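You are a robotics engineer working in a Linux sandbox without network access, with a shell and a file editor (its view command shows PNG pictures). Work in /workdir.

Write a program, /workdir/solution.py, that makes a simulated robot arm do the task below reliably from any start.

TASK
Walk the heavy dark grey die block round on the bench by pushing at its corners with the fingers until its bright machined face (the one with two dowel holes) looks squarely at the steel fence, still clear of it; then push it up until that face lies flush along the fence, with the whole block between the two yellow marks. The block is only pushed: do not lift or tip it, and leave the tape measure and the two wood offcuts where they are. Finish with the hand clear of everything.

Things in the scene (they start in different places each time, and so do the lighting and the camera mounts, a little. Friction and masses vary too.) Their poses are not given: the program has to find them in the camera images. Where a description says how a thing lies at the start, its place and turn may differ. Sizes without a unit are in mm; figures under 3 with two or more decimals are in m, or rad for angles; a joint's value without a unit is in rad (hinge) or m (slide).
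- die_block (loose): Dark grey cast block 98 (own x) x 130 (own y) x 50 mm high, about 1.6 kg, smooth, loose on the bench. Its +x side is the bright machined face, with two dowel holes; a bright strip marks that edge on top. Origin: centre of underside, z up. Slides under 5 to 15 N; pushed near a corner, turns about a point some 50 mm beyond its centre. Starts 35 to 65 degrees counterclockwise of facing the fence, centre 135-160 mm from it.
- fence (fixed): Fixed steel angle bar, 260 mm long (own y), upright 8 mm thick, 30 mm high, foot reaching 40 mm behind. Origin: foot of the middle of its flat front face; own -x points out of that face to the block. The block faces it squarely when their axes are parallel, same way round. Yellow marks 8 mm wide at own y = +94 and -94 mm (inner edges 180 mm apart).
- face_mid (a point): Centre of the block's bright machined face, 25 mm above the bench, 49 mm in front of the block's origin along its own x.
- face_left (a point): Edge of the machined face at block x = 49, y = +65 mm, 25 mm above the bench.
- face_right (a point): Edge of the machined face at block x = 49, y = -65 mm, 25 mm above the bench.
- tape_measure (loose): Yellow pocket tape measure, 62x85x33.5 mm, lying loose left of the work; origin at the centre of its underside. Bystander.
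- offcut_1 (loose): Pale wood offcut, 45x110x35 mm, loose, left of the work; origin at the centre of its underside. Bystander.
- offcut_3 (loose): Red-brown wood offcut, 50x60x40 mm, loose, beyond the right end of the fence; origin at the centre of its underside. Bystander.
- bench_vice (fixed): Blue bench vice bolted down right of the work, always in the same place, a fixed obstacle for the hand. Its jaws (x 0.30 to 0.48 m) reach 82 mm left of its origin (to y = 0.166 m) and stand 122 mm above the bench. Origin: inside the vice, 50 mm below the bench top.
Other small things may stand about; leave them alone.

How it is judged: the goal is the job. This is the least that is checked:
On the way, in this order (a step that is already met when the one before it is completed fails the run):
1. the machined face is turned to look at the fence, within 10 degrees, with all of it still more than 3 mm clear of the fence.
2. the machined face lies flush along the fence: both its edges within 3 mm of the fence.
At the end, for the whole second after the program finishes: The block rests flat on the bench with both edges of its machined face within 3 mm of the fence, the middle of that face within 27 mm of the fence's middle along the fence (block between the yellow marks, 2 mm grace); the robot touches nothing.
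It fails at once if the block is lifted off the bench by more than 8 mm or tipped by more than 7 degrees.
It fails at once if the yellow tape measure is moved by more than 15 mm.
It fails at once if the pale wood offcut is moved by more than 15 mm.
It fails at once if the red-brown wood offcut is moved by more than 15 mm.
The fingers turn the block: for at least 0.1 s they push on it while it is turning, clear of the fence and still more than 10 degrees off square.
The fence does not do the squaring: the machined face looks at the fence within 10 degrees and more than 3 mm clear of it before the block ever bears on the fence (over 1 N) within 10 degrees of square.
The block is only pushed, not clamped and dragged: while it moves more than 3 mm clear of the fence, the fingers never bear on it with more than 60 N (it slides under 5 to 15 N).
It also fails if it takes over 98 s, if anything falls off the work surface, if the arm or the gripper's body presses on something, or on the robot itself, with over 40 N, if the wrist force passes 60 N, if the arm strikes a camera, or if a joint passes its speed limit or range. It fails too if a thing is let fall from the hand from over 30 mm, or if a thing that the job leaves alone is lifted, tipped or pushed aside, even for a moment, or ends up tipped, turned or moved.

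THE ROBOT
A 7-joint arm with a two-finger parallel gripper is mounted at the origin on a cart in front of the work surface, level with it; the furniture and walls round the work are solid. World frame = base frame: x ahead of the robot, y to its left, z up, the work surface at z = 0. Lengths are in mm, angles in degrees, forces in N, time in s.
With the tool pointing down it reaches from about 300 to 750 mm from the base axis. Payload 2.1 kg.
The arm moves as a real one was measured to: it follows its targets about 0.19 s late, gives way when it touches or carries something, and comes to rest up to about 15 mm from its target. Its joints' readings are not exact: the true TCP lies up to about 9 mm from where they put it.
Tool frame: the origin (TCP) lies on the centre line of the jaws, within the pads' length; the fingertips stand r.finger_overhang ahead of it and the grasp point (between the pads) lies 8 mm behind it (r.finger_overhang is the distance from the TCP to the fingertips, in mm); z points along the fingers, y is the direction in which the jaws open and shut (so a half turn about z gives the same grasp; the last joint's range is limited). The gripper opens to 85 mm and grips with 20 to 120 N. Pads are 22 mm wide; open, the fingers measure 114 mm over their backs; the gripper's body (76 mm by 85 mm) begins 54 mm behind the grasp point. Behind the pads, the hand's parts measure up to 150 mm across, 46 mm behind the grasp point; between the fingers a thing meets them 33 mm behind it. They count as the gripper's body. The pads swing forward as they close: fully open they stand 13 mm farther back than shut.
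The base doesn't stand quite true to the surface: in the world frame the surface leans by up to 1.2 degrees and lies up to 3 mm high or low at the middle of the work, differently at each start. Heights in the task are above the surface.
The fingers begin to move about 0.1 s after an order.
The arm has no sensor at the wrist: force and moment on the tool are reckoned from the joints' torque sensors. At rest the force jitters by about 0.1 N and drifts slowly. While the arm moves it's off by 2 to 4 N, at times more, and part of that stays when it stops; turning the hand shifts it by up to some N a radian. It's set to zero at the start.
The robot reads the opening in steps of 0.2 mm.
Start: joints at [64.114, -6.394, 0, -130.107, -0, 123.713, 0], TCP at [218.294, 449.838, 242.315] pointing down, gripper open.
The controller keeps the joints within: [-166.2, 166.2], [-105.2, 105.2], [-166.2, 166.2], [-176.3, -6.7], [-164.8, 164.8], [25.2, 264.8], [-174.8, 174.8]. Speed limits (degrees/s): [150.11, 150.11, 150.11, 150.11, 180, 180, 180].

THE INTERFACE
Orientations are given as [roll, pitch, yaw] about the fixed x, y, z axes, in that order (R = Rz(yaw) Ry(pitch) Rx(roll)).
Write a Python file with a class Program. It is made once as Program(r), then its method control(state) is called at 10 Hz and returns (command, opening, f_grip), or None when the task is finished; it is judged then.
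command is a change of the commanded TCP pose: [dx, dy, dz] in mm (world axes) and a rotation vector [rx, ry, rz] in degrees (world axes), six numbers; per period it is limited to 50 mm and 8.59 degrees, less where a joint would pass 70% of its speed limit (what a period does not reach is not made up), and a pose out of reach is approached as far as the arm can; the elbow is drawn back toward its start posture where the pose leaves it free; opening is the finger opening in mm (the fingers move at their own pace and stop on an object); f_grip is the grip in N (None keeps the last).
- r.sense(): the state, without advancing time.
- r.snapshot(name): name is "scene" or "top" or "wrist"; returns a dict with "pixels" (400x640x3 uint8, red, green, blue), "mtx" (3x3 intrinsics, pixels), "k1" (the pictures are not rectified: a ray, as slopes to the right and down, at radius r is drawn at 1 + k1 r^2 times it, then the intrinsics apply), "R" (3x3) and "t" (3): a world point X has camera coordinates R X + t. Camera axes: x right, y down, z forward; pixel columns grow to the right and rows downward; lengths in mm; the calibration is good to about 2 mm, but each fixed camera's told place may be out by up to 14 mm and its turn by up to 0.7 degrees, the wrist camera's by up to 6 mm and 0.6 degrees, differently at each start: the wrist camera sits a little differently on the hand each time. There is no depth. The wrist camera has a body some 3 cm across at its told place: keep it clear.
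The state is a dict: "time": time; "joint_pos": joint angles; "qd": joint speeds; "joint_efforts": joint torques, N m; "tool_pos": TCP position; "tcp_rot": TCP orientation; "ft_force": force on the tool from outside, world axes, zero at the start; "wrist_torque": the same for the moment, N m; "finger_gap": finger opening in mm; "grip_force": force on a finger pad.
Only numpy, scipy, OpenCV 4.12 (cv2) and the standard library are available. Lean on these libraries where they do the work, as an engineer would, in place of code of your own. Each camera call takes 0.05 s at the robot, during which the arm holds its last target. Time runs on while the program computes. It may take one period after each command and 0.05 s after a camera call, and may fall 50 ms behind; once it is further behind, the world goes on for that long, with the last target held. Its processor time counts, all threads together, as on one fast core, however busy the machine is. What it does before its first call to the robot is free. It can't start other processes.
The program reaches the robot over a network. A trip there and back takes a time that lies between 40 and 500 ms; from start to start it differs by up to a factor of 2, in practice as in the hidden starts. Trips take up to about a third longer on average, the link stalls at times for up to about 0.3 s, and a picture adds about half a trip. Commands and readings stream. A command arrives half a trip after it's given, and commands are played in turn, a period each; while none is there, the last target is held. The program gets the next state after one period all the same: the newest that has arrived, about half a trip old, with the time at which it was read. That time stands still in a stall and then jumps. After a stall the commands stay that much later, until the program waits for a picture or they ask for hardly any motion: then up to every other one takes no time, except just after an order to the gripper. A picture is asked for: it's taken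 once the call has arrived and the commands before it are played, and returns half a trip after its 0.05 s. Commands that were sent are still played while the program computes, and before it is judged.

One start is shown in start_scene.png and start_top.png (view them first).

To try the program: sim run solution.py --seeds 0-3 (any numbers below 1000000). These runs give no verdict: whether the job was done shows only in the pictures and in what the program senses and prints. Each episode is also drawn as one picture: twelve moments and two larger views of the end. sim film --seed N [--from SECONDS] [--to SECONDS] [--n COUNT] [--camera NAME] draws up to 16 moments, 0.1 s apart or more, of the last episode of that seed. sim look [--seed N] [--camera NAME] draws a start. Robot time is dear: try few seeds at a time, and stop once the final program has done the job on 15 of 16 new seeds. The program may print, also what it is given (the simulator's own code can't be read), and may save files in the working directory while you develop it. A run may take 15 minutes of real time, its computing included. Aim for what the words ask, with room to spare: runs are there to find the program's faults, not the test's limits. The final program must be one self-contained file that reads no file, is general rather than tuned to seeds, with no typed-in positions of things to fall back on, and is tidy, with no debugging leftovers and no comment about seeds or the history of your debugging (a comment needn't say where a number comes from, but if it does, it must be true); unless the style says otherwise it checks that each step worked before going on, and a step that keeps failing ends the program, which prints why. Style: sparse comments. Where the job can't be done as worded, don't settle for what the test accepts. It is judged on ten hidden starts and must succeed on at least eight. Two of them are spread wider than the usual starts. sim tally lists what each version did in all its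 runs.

View /workdir/start_scene.png

View /workdir/start_top.png

```bash
cd /workdir; ls -la; sim --help; sim run --help; sim look --help; sim film --help; nproc; python3 -c "import cv2,scipy;print(cv2.__version__,scipy.__version__)"
```

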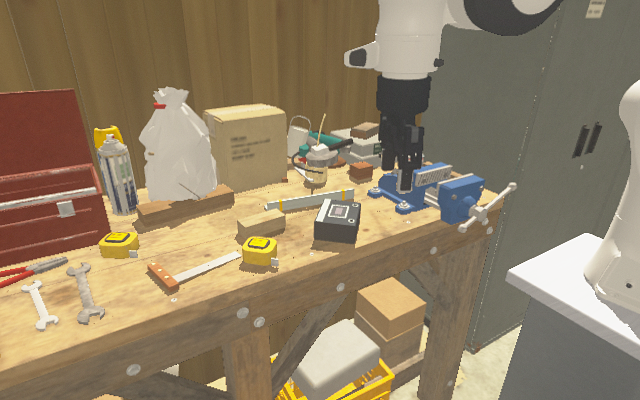

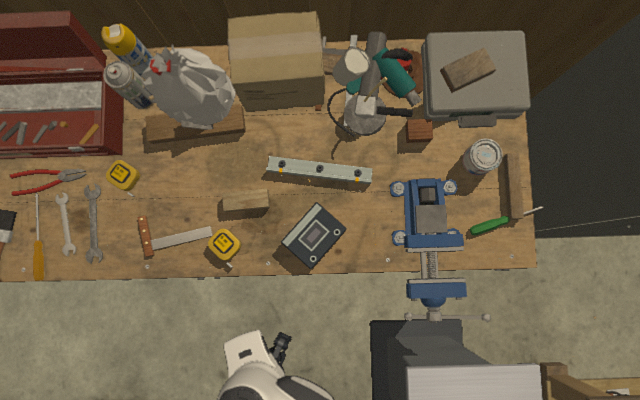

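```text
total 808
drwxr-xr-x  3 agent agent   4096 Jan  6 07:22 .
drwxr-xr-x 23 root  root    4096 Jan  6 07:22 ..
drwxr-xr-x  2 agent agent   4096 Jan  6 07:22 pics
-rw-r--r--  1 agent agent 394107 Jan  1  1970 start_scene.png
-rw-r--r--  1 agent agent 415298 Jan  1  1970 start_top.png
usage: sim [-h] {run,look,film,tally} ...

positional arguments:
  {run,look,film,tally}

options:
  -h, --help            show this help message and exit
usage: sim run [-h] [--seeds SEEDS] [--film] program

positional arguments:
  program

options:
  -h, --help     show this help message and exit
  --seeds SEEDS
  --film
usage: sim look [-h] [--seed SEED] [--camera CAMERA]

options:
  -h, --help       show this help message and exit
  --seed SEED
  --camera CAMERA
usage: sim film [-h] [--seed SEED] [--from START] [--to STOP] [--n N]
                [--camera CAMERA]

options:
  -h, --help       show this help message and exit
  --seed SEED
  --from START
  --to STOP
  --n N
  --camera CAMERA
4
4.12.0 1.16.1
```

```bash
cd /workdir; for s in 1 2 3; do sim look --seed $s --camera top; done; sim look --seed 1 --camera wrist; ls pics
cat > cap.py <<'E'
import numpy as np, pickle, time, os
class Program:
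    def __init__(s, r):
        s.r=r
        d={n:r.snapshot(n) for n in ("top","scene","wrist")}
        d['state']=r.sense(); d['oh']=r.finger_overhang
        print(d['state'], d['oh'], [a for a in dir(r) if a[0]!='_'])
        for n in ("top","scene","wrist"): print(n,{k:v for k,v in d[n].items() if k!='pixels'})
        os.makedirs('data',exist_ok=True)
        pickle.dump(d,open('data/s%d.pkl'%len(os.listdir('data')),'wb'))
    def control(s,st): return None
E
sim run cap.py --seeds 0-0; ls data pics
```

```text
picture: /workdir/pics/look_1.png
picture: /workdir/pics/look_2.png
picture: /workdir/pics/look_3.png
picture: /workdir/pics/look_4.png
look_1.png
look_2.png
look_3.png
look_4.png
seed 0: ran (2.27 s)
  peaks (forces smoothed over 0.04 s; joint_speed as a share of its limit): {'wrist_N': 0.03, 'joint_speed': 0.0}
  printed:
    {'time': 0.875, 'joint_pos': array([ 6.41138773e+01, -6.27229875e+00, -2.70206796e-04, -1.30126251e+02,
           -1.13844854e-04,  1.23722676e+02,  2.36777560e-04]), 'qd': array([-0.06517525,  0.02305312,  0.31064394,  0.07131653, -0.17486408,
            0.07259764, -0.10944954]), 'joint_efforts': array([ -0.04859437, -27.26151573,  -0.30093249,  23.1869748 ,
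             0.67287189,   2.44943393,   0.0605759 ]), 'tool_pos': array([218.17214919, 449.57884933, 241.11597894]), 'tcp_rot': array([1.79999934e+02, 1.31276310e-01, 6.41134352e+01]), 'ft_force': array([ 0.00589642, -0.10257145,  0.00917113]), 'wrist_torque': array([-0.03519115, -0.00330176,  0.00219657]), 'grip_force': 0.0, 'finger_gap': 85.491} 11.0 ['PlanningError', 'finger_overhang', 'sense', 'snapshot']
    top {'mtx': array([[534.99484276,   0.        , 318.6566782 ],
           [  0.        , 534.99484276, 194.55947467],
           [  0.        ,   0.        ,   1.        ]]), 'k1': -0.02150051136446081, 'R': array([[-0.00305038, -0.99994816, -0.0097148 ],
           [-0.99136205,  0.0042977 , -0.13108321],
           [ 0.13111816,  0.00923103, -0.99132377]]), 't': array([ 375.55380752,  595.65163958, 1261.95734989])}
    scene {'mtx': array([[390.09403954,   0.        , 318.58680201],
           [  0.        , 390.09403954, 204.26487889],
           [  0.        ,   0.        ,   1.        ]]), 'k1': 0.026343415786525284, 'R': array([[-0.56727165, -0.82272141, -0.03650135],
           [-0.3508144 ,  0.28151385, -0.89312889],
           [ 0.7450719 , -0.4938415 , -0.44831734]]), 't': array([594.32215413, 120.44191686, 789.49716127])}
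    wrist {'mtx': array([[336.35660613,   0.        , 309.22390572],
           [  0.        , 336.35660613, 205.02644664],
           [  0.        ,   0.        ,   1.        ]]), 'k1': -0.06151890913148058, 'R': array([[-8.99519955e-01,  4.36878962e-01,  7.89424676e-04],
           [ 4.18433568e-01,  8.61019140e-01,  2.89066412e-01],
           [ 1.25607324e-01,  2.60351328e-01, -9.57308720e-01]]), 't': array([   0.92795893, -516.35694597,  233.69225407])}
1 run
data:
s0.pkl

pics:
look_1.png
look_2.png
look_3.png
look_4.png
```

```bash
cd /workdir; python3 -c "
import cv2,numpy as np,pickle
ims=[cv2.imread('pics/look_%d.png'%i) for i in (1,2,3,4)]
print([i.shape for i in ims])
cv2.imwrite('m.png',np.vstack([np.hstack(ims[:2]),np.hstack(ims[2:])]))
d=pickle.load(open('data/s0.pkl','rb'))
cv2.imwrite('z.png',cv2.resize(d['top']['pixels'][120:290,200:470,::-1],None,fx=5,fy=5,interpolation=cv2.INTER_CUBIC))
for n in ('top','scene','wrist'): print(-d[n]['R'].T@d[n]['t'])
"
```

View /workdir/m.png

View /workdir/z.png

```text
[(400, 640, 3), (400, 640, 3), (400, 640, 3), (400, 640, 3)]
[ 426.18648487  361.32524557 1332.73667243]
[-208.83728041  844.94195752  483.20898647]
[187.54233791 383.34571892 372.97635   ]
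```

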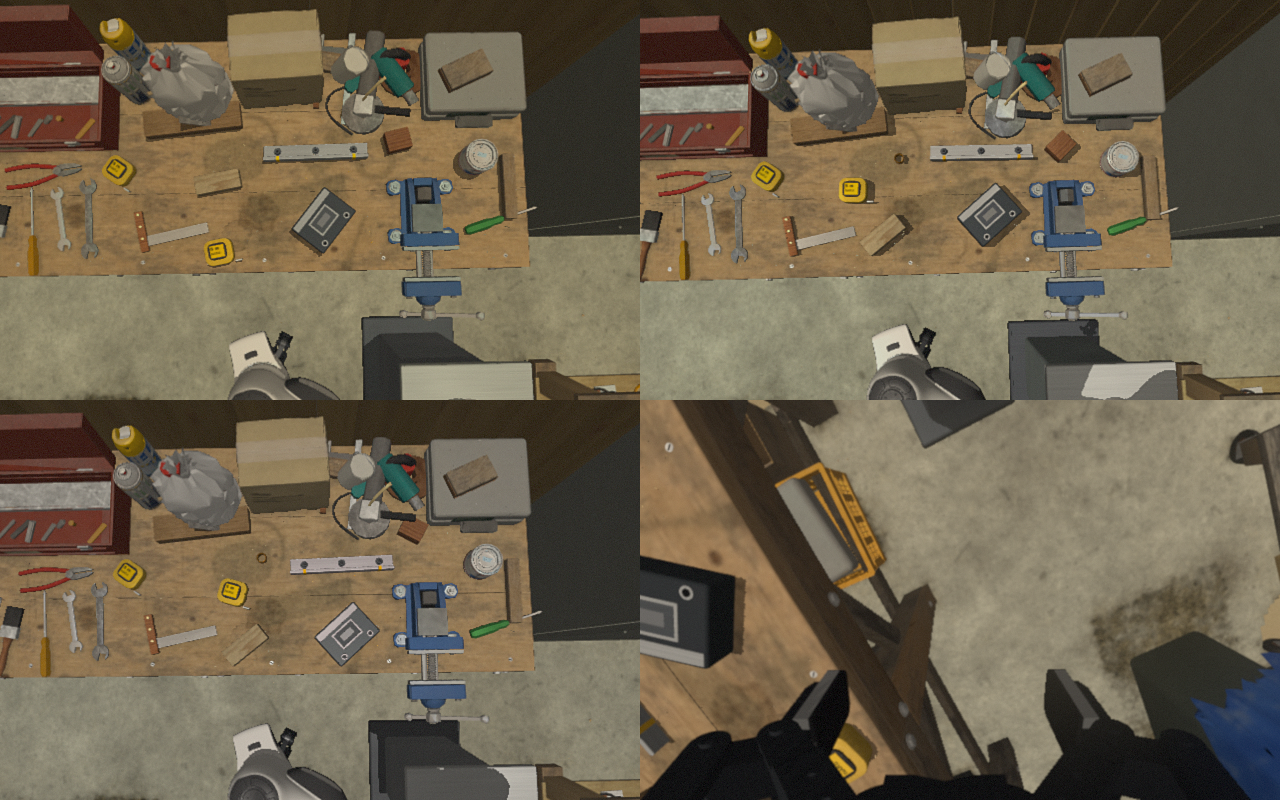

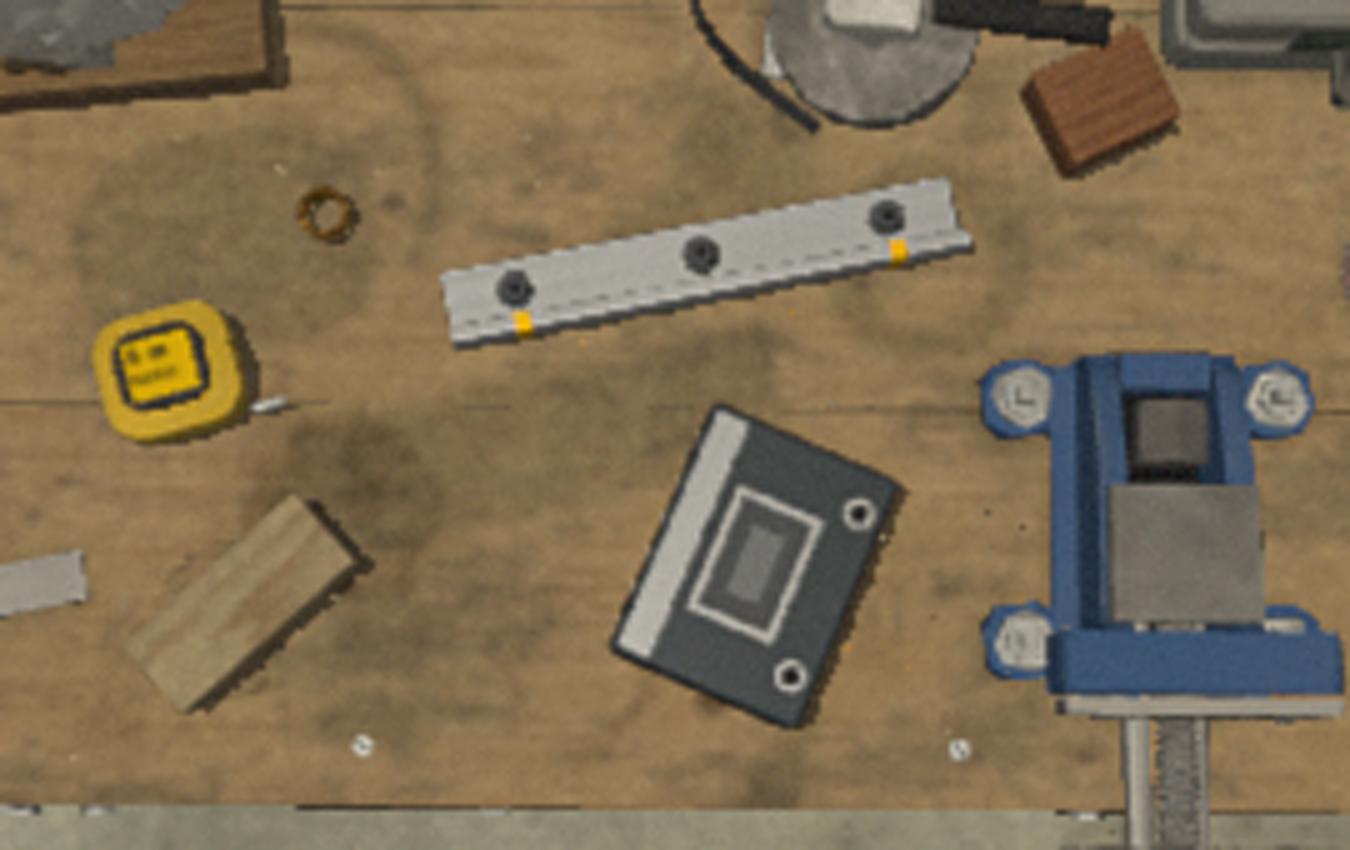

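```bash
cd /workdir; cat > exp.py <<'E'
import numpy as np, pickle, cv2
from scipy.spatial.transform import Rotation as Ro
def ground(s,uv,z):
    p=cv2.undistortPoints(np.array(uv,float).reshape(-1,1,2),s['mtx'],np.array([s['k1'],0,0,0])).reshape(-1,2)
    d=np.c_[p,np.ones(len(p))]@s['R']; c=-s['R'].T@s['t']
    return c+d*((z-c[2])/d[:,2:3])
class Program:
    def __init__(s,r):
        s.r=r; s.log=[]; s.pics=[]; s.g=s.run(); s.open=85
    def control(s,st):
        s.st=st
        c=next(s.g,None)
        s.log.append((dict(st),s.p.copy(),s.yaw))
        if c is None:
            pickle.dump((s.log,s.pics),open('exp.pkl','wb')); return None
        return c,s.open,40
    def snap(s,n='wrist'):
        d=s.r.snapshot(n); d['st']=s.r.sense(); d['name']=n; s.pics.append(d); return d
    def move(s,p,yaw,T):
        n=int(T*10); p0=s.p.copy(); y0=s.yaw
        for i in range(1,n+1):
            u=i/n; u=u*u*(3-2*u)
            q=p0+(np.array(p)-p0)*u; y=y0+(yaw-y0)*u
            c=[*(q-s.p),0,0,y-s.yaw]; s.p=q; s.yaw=y; yield c
    def wait(s,T):
        for i in range(int(T*10)): yield [0]*6
    def run(s):
        s.p=np.array([218.294, 449.838, 242.315]); s.yaw=64.114
        t=s.snap('top')
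        c=ground(t,np.array([[718,405],[903,487],[797,727],[612,650]])/5+[199.6,119.6],50)
        b=c.mean(0)[:2]; e=(c[0]+c[3]-c[1]-c[2])[:2]; e/=np.linalg.norm(e); n=np.array([-e[1],e[0]])
        th=np.degrees(np.arctan2(e[1],e[0])); print(b,th)
        yield from s.move([b[0]+25,b[1],220],180,3); yield from s.wait(1.2); s.snap(); s.snap('scene')
        s.open=0
        yield from s.wait(1.5); s.snap()
        yield from s.move([b[0]-40,b[1],130],180,1.5); yield from s.wait(1.2); s.snap()
        a=b-e*85+n*46
        yield from s.move([*a,100],190,1.5); yield from s.wait(1.2); s.snap()
        yield from s.move([*a,36],190,1.5); yield from s.wait(1.2); s.snap(); s.snap('scene'); s.snap('top')
        for k in range(5):
            ang=np.radians(th-max(0,k-.5)*12)
            a=a+22*np.array([np.cos(ang),np.sin(ang)])
            yield from s.move([*a,36],190-k*4,1.2); yield from s.wait(.8); s.snap()
        s.snap('scene')
        a=a-20*np.array([np.cos(ang),np.sin(ang)])
        yield from s.move([*a,36],174,.8)
        yield from s.move([*a,100],174,.8)
        yield from s.move([b[0]+25,b[1],220],180,1.5); yield from s.wait(1.2); s.snap()
E
sim run exp.py --seeds 0-0
python3 -c "
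import pickle,numpy as np,cv2
np.set_printoptions(precision=1,suppress=True,linewidth=200)
log,pics=pickle.load(open('exp.pkl','rb'))
for st,p,y in log[::3]: print('%.2f'%st['time'],p,'%.1f'%y,st['tool_pos']-p,st['tcp_rot'],st['ft_force'],st['finger_gap'])
ims=[p['pixels'][...,::-1] for p in pics[1:]]
print(len(ims))
while len(ims)%3: ims.append(ims[0]*0)
cv2.imwrite('m.png',np.vstack([np.hstack(ims[i:i+3]) for i in range(0,len(ims),3)]))
"
```

View /workdir/m.png

```text
seed 0: ran (34.96 s)
  peaks (forces smoothed over 0.04 s; joint_speed as a share of its limit): {'wrist_N': 5.06, 'joint_speed': 0.42}
  printed:
    [502.89034881 295.79336805] 66.45809615766706
seed 0 drawn, picture: /workdir/pics/film_2_0.png
1 run
0.00 [219.3 449.3 242.2] 64.5 [-1.1  0.2 -1.1] [180.    0.1  64.1] [0. 0. 0.] 85.491
0.53 [233.3 442.4 241.2] 69.7 [-15.2   7.2  -0.1] [180.    0.1  64.1] [-0.  -0.1 -0. ] 85.28399999999999
0.83 [261.  428.6 239.2] 80.1 [-40.7  19.9   1.9] [-180.     0.1   65.6] [-1.3  1.1  0.8] 85.077
1.15 [298.6 409.9 236.5] 94.2 [-59.6  28.8   3.7] [-179.7    0.2   72.3] [-1.5  0.5 -0.7] 85.077
1.45 [342.3 388.1 233.4] 110.5 [-73.2  32.1   3.9] [-179.3    0.3   83.7] [-2.3  0.4 -0.6] 85.077
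1.74 [388.5 365.1 230. ] 127.8 [-82.9  33.    3.6] [-179.1    0.    98. ] [-2.1  0.6 -0.9] 85.077
2.05 [433.5 342.7 226.8] 144.7 [-82.3  31.8   3.9] [-179.2   -0.2  115.2] [-4.  -0.7 -0.4] 85.077
2.34 [473.6 322.8 223.9] 159.7 [-77.1  28.4   3.5] [-179.4   -0.   132.1] [-5.1 -1.4 -1.5] 85.077
2.62 [505.  307.2 221.7] 171.4 [-66.3  22.9   2.5] [-179.5    0.4  147.7] [-6.4 -2.8 -0.9] 85.077
2.94 [523.9 297.8 220.3] 178.5 [-44.1  13.2   0.1] [-179.7    0.5  162.6] [-5.3 -3.4  0.4] 85.077
3.25 [527.9 295.8 220. ] 180.0 [-17.1   1.   -2.7] [-179.7    0.9  173.2] [-5.8 -4.9  0.2] 85.077
3.55 [527.9 295.8 220. ] 180.0 [-2.7 -4.3 -4.5] [-179.6    0.9  178.4] [-6.9 -4.2 -0.7] 85.077
3.84 [527.9 295.8 220. ] 180.0 [-1.5 -2.8 -4.6] [-179.7    0.8  179.3] [-6.2 -5.7 -0.9] 85.077
4.15 [527.9 295.8 220. ] 180.0 [-1.9 -1.8 -4.6] [-179.9    0.7  179.3] [-6.3 -5.  -0.5] 85.077
4.42 [527.9 295.8 220. ] 180.0 [-2.  -1.6 -4.7] [180.    0.6 179.3] [-6.1 -5.2 -1.1] 85.077
5.38 [527.9 295.8 220. ] 180.0 [-2.2 -1.  -4.8] [179.8   0.5 179.3] [-6.3 -5.6 -0.7] 85.077
5.71 [527.9 295.8 220. ] 180.0 [-2.3 -0.6 -4.9] [179.7   0.5 179.4] [-6.1 -6.  -0.8] 42.227999999999994
5.98 [527.9 295.8 220. ] 180.0 [-2.4 -0.4 -4.9] [179.6   0.4 179.4] [-6.  -5.8 -0.7] 0.621
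6.28 [527.9 295.8 220. ] 180.0 [-2.5 -0.1 -4.9] [179.5   0.4 179.4] [-5.7 -5.6 -1.2] 0.0
6.61 [527.1 295.8 218.9] 180.0 [-1.8  0.2 -3.8] [179.4   0.3 179.4] [-5.6 -5.5 -0.8] 0.0
7.24 [516.5 295.8 204.2] 180.0 [ 8.6  0.4 10.8] [179.3   0.2 179.4] [-5.7 -5.  -1. ] 0.0
7.55 [498.6 295.8 179.5] 180.0 [24.4  1.4 32.8] [179.4  -0.  179.6] [-4.5 -4.5  0.2] 0.0
7.83 [479.7 295.8 153.3] 180.0 [29.8  0.4 41.9] [-180.    -1.2 -179.9] [-5.5 -5.6  0.5] 0.0
8.15 [466.  295.8 134.4] 180.0 [25.3  0.3 31.1] [-179.9   -1.5 -179.8] [-5.3 -5.4  0.3] 0.0
8.44 [462.9 295.8 130. ] 180.0 [11.8 -0.4 11.2] [-180.    -1.6 -179.8] [-5.6 -5.3  0.3] 0.0
8.75 [462.9 295.8 130. ] 180.0 [ 0.8 -1.6 -3.6] [-179.9   -1.6 -179.9] [-5.1 -4.8 -0.3] 0.0
9.05 [462.9 295.8 130. ] 180.0 [-0.2 -1.7 -5.1] [-180.    -1.6 -179.9] [-5.6 -5.4  0.2] 0.0
9.35 [462.9 295.8 130. ] 180.0 [-0.1 -1.7 -5. ] [-180.    -1.6 -179.9] [-5.5 -5.4  0.3] 0.0
9.64 [462.4 295.  129.6] 180.1 [ 0.3 -0.8 -4.7] [-180.    -1.6 -179.9] [-5.6 -5.7  0.2] 0.0
10.28 [456.6 285.3 124.7] 181.8 [6.  9.1 0.2] [-180.    -1.6 -179.9] [-5.6 -6.   0.5] 0.0
10.59 [446.6 269.  116.5] 184.5 [14.5 24.   5.8] [-179.8   -1.5 -179.8] [-5.1 -4.8  0.8] 0.0
10.88 [436.1 251.7 107.8] 187.4 [17.7 33.4  6.2] [-179.7   -1.6 -178.4] [-6.  -4.3  0.1] 0.0
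11.20 [428.5 239.1 101.5] 189.5 [14.6 26.8  3.1] [-179.8   -1.6 -175.4] [-5.7 -4.9 -0.8] 0.0
11.49 [426.8 236.2 100. ] 190.0 [ 6.1 14.  -3.1] [-179.9   -1.7 -172.8] [-5.5 -5.2 -0.7] 0.0
11.78 [426.8 236.2 100. ] 190.0 [-0.4  4.8 -7.2] [-179.9   -1.7 -171.3] [-4.3 -5.7 -0.4] 0.0
12.08 [426.8 236.2 100. ] 190.0 [-1.6  3.6 -7. ] [-180.    -1.6 -171. ] [-4.  -5.7 -0.7] 0.0
12.40 [426.8 236.2 100. ] 190.0 [-1.5  3.6 -7. ] [-180.    -1.6 -171. ] [-4.2 -5.5 -0.7] 0.0
12.69 [426.8 236.2  99.2] 190.0 [-1.5  3.6 -6.1] [-180.    -1.6 -171. ] [-4.1 -5.5 -0.8] 0.0
13.35 [426.8 236.2  88.8] 190.0 [-1.4  3.3  4.3] [-179.9   -1.6 -171. ] [-4.  -5.6 -0.4] 0.0
13.63 [426.8 236.2  71.2] 190.0 [-2.1  2.8 20.4] [-180.    -1.4 -171. ] [-4.5 -6.5 -0.4] 0.0
13.94 [426.8 236.2  52.6] 190.0 [-4.5  1.2 30.5] [ 179.9   -1.2 -171. ] [-6.9 -5.6  0.3] 0.0
14.25 [426.8 236.2  39.1] 190.0 [-4.9  0.4 24.3] [-180.    -1.1 -171. ] [-5.3 -5.5  0.6] 0.0
14.53 [426.8 236.2  36. ] 190.0 [-5.3 -0.2 10.9] [-179.9   -1.2 -171. ] [-5.5 -6.   0.7] 0.0
14.85 [426.8 236.2  36. ] 190.0 [-5.8 -0.8 -0.1] [-179.8   -1.2 -171. ] [-5.2 -6.1 -0. ] 0.0
15.14 [426.8 236.2  36. ] 190.0 [-5.7 -0.8 -1.2] [-179.8   -1.2 -171. ] [-5.5 -6.1  0.4] 0.0
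15.43 [426.8 236.2  36. ] 190.0 [-5.7 -0.9 -1.2] [-179.8   -1.2 -171. ] [-5.4 -6.3  0.4] 0.0
15.75 [426.9 236.6  36. ] 190.0 [-5.8 -1.3 -1.2] [-179.8   -1.2 -171. ] [-5.2 -6.3  0.3] 0.0
17.02 [429.  241.5  36. ] 190.0 [-7.9 -6.2 -1.2] [-179.8   -1.2 -171. ] [-5.4 -6.1  0.3] 0.0
17.32 [432.3 248.8  36. ] 190.0 [-11.1 -13.5  -1.2] [-179.8   -1.2 -171. ] [-5.4 -6.4  0. ] 0.0
17.62 [434.9 254.9  36. ] 190.0 [-11.6 -15.4   0. ] [-180.    -0.9 -170.7] [-6.6 -7.  -1.8] 0.0
17.91 [435.6 256.4  36. ] 190.0 [ -8.  -10.5  -0.1] [ 179.8   -0.6 -170.4] [-5.5 -6.2 -0.9] 0.0
18.23 [435.6 256.4  36. ] 190.0 [-4.5 -5.8 -0.9] [ 179.7   -0.5 -170.2] [-5.8 -6.7 -0.5] 0.0
18.52 [435.6 256.4  36. ] 190.0 [-3.8 -5.2 -1.2] [ 179.7   -0.4 -170.1] [-5.5 -7.4 -0.1] 0.0
19.20 [436.4 257.8  36. ] 189.7 [-4.6 -6.6 -1.2] [ 179.7   -0.4 -170.1] [-5.4 -7.4 -0.3] 0.0
19.50 [439.6 263.6  36. ] 188.5 [ -7.7 -12.3  -1.1] [ 179.7   -0.4 -170.1] [-5.3 -7.1 -0.2] 0.0
19.80 [443.6 270.6  36. ] 187.0 [-10.7 -17.7  -1.2] [ 179.6   -0.3 -170.7] [-7.1 -9.   2.4] -0.0
20.10 [446.2 275.2  36. ] 186.1 [-12.9 -19.2  -1.1] [ 179.7   -0.4 -172. ] [-8.3 -8.8  1.9] -0.0
20.38 [446.4 275.6  36. ] 186.0 [-11.  -12.3  -1.1] [ 179.7   -0.5 -173.1] [ -8.6 -10.1   1.4] -0.0
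20.70 [446.4 275.6  36. ] 186.0 [-9.1 -8.6 -1.6] [ 179.7   -0.5 -173.7] [-7.7 -8.7  1.1] -0.0
21.00 [446.4 275.6  36. ] 186.0 [-9.  -8.5 -1.8] [ 179.7   -0.5 -173.7] [-8.2 -8.6  1.7] -0.0
21.66 [448.7 278.1  36. ] 185.4 [-11.2 -11.1  -1.8] [ 179.7   -0.5 -173.8] [-8.2 -8.5  1.7] -0.0
21.95 [453.7 283.8  36. ] 184.0 [-16.2 -16.7  -1.7] [ 179.7   -0.6 -173.9] [-8.7 -8.5  1.7] -0.0
22.15 [458.7 289.4  36. ] 182.6 [-20.1 -20.1  -1.7] [ 179.8   -0.6 -174.5] [-9.1 -8.4  1.2] -0.0
22.56 [461. 292.  36.] 182.0 [-16.4 -14.2  -2. ] [ 179.8   -0.6 -176. ] [-8.9 -8.5  0.9] -0.0
22.86 [461. 292.  36.] 182.0 [-13.1  -9.9  -2.2] [ 179.8   -0.6 -177. ] [-9.5 -7.   1.3] -0.0
23.14 [461. 292.  36.] 182.0 [-10.8  -6.9  -2.3] [ 179.8   -0.6 -177.5] [-9.2 -8.7  1.4] -0.0
23.46 [461.3 292.3  36. ] 181.9 [-10.9  -7.1  -2.4] [ 179.8   -0.6 -177.6] [-9.9 -8.1  1.5] -0.0
24.06 [465.6 295.4  36. ] 181.0 [-15.2 -10.2  -2.4] [ 179.8   -0.6 -177.6] [-10.   -8.3   1.4] -0.0
24.40 [472.  300.2  36. ] 179.5 [-21.3 -14.7  -2.3] [ 179.8   -0.7 -177.8] [-9.7 -8.6  1.6] -0.0
24.70 [477.4 304.1  36. ] 178.3 [-24.7 -17.1  -2.6] [ 179.8   -0.7 -178.3] [-11.2  -6.9   1.2] -0.0
24.98 [478.7 305.1  36. ] 178.0 [-21.  -13.3  -2.5] [ 179.8   -0.7 -179.5] [-9.7 -7.6  0.5] -0.0
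25.29 [478.7 305.1  36. ] 178.0 [-14.8  -7.9  -2.5] [179.8  -0.7 179.2] [-10.1  -6.9   0.9] -0.0
25.60 [478.7 305.1  36. ] 178.0 [-11.5  -5.5  -2.7] [179.8  -0.7 178.6] [-9.8 -7.   1.5] -0.0
26.23 [480.2 305.8  36. ] 177.7 [-12.8  -6.1  -2.7] [179.8  -0.7 178.5] [-10.   -6.9   2.1] -0.0
26.53 [486.2 308.5  36. ] 176.5 [-18.8  -8.8  -2.7] [179.8  -0.7 178.5] [-10.4  -7.1   2.1] -0.0
26.83 [493.5 311.8  36. ] 175.0 [-23.7 -10.5  -2.7] [179.8  -0.7 177.8] [-10.2  -7.5   0.7] -0.0
27.13 [498.3 314.   36. ] 174.1 [-22.1  -8.6  -2.8] [179.8  -0.7 176.6] [-9.9 -6.3  0.1] -0.0
27.44 [498.7 314.2  36. ] 174.0 [-19.   -6.5  -2.8] [179.8  -0.7 175.9] [-9.7 -5.9  0.6] -0.0
27.72 [498.7 314.2  36. ] 174.0 [-14.8  -3.9  -2.8] [179.8  -0.7 175.1] [-10.3  -5.6   0.3] -0.0
28.04 [498.7 314.2  36. ] 174.0 [-12.5  -2.7  -2.8] [179.8  -0.7 174.8] [-11.3  -5.7   1. ] -0.0
29.10 [493.  311.6  36. ] 174.0 [-6.8 -0.  -2.8] [179.8  -0.7 174.7] [-11.3  -5.6   0.9] -0.0
29.40 [483.4 307.2  36. ] 174.0 [ 2.8  4.3 -2.8] [179.8  -0.7 174.7] [-11.1  -5.6   0.8] -0.0
29.69 [480.5 305.9  38.8] 174.0 [ 5.3  5.2 -6. ] [179.9  -0.7 174.5] [-6.4 -4.8 -0.5] -0.0
29.99 [480.5 305.9  68. ] 174.0 [  1.3   2.1 -38.5] [-179.8   -1.1  174.4] [-5.6 -4.1  0.3] 0.0
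30.15 [480.5 305.9  97.2] 174.0 [  0.8   1.8 -67.8] [-179.8   -1.1  174.4] [-5.  -4.6  0. ] 0.0
30.60 [482.8 305.4 105.8] 174.3 [  3.9   6.  -44.1] [179.3  -0.  174.4] [-5.  -4.4 -0.5] 0.0
30.88 [492.8 303.3 131.1] 175.6 [ -6.7   8.  -46.4] [179.3  -0.  174.4] [-6.2 -5.6  0.3] 0.0
31.19 [506.6 300.4 166. ] 177.3 [-20.9  10.5 -68.6] [179.2  -0.  174.4] [-5.1 -4.6 -1.2] 0.0
31.48 [519.6 297.6 199. ] 178.9 [-29.4  11.4 -83.1] [179.3  -0.1 174.6] [-5.9 -5.  -1.3] 0.0
31.79 [527.3 295.9 218.5] 179.9 [-22.4   9.5 -63.8] [179.2  -0.  176.2] [-5.7 -5.1  0.2] 0.0
32.09 [527.9 295.8 220. ] 180.0 [ -9.9   6.7 -31.3] [179.2   0.  177.9] [-5.8 -5.  -0.9] 0.0
32.40 [527.9 295.8 220. ] 180.0 [ -1.4   5.3 -10.7] [179.1   0.1 178.9] [-5.4 -4.2 -0.7] 0.0
32.69 [527.9 295.8 220. ] 180.0 [-0.5  5.  -8.3] [179.2  -0.  179.1] [-6.2 -5.8 -1. ] 0.0
32.97 [527.9 295.8 220. ] 180.0 [-0.6  5.  -8.4] [179.2  -0.  179.1] [-6.4 -5.8 -0.7] 0.0
15
```

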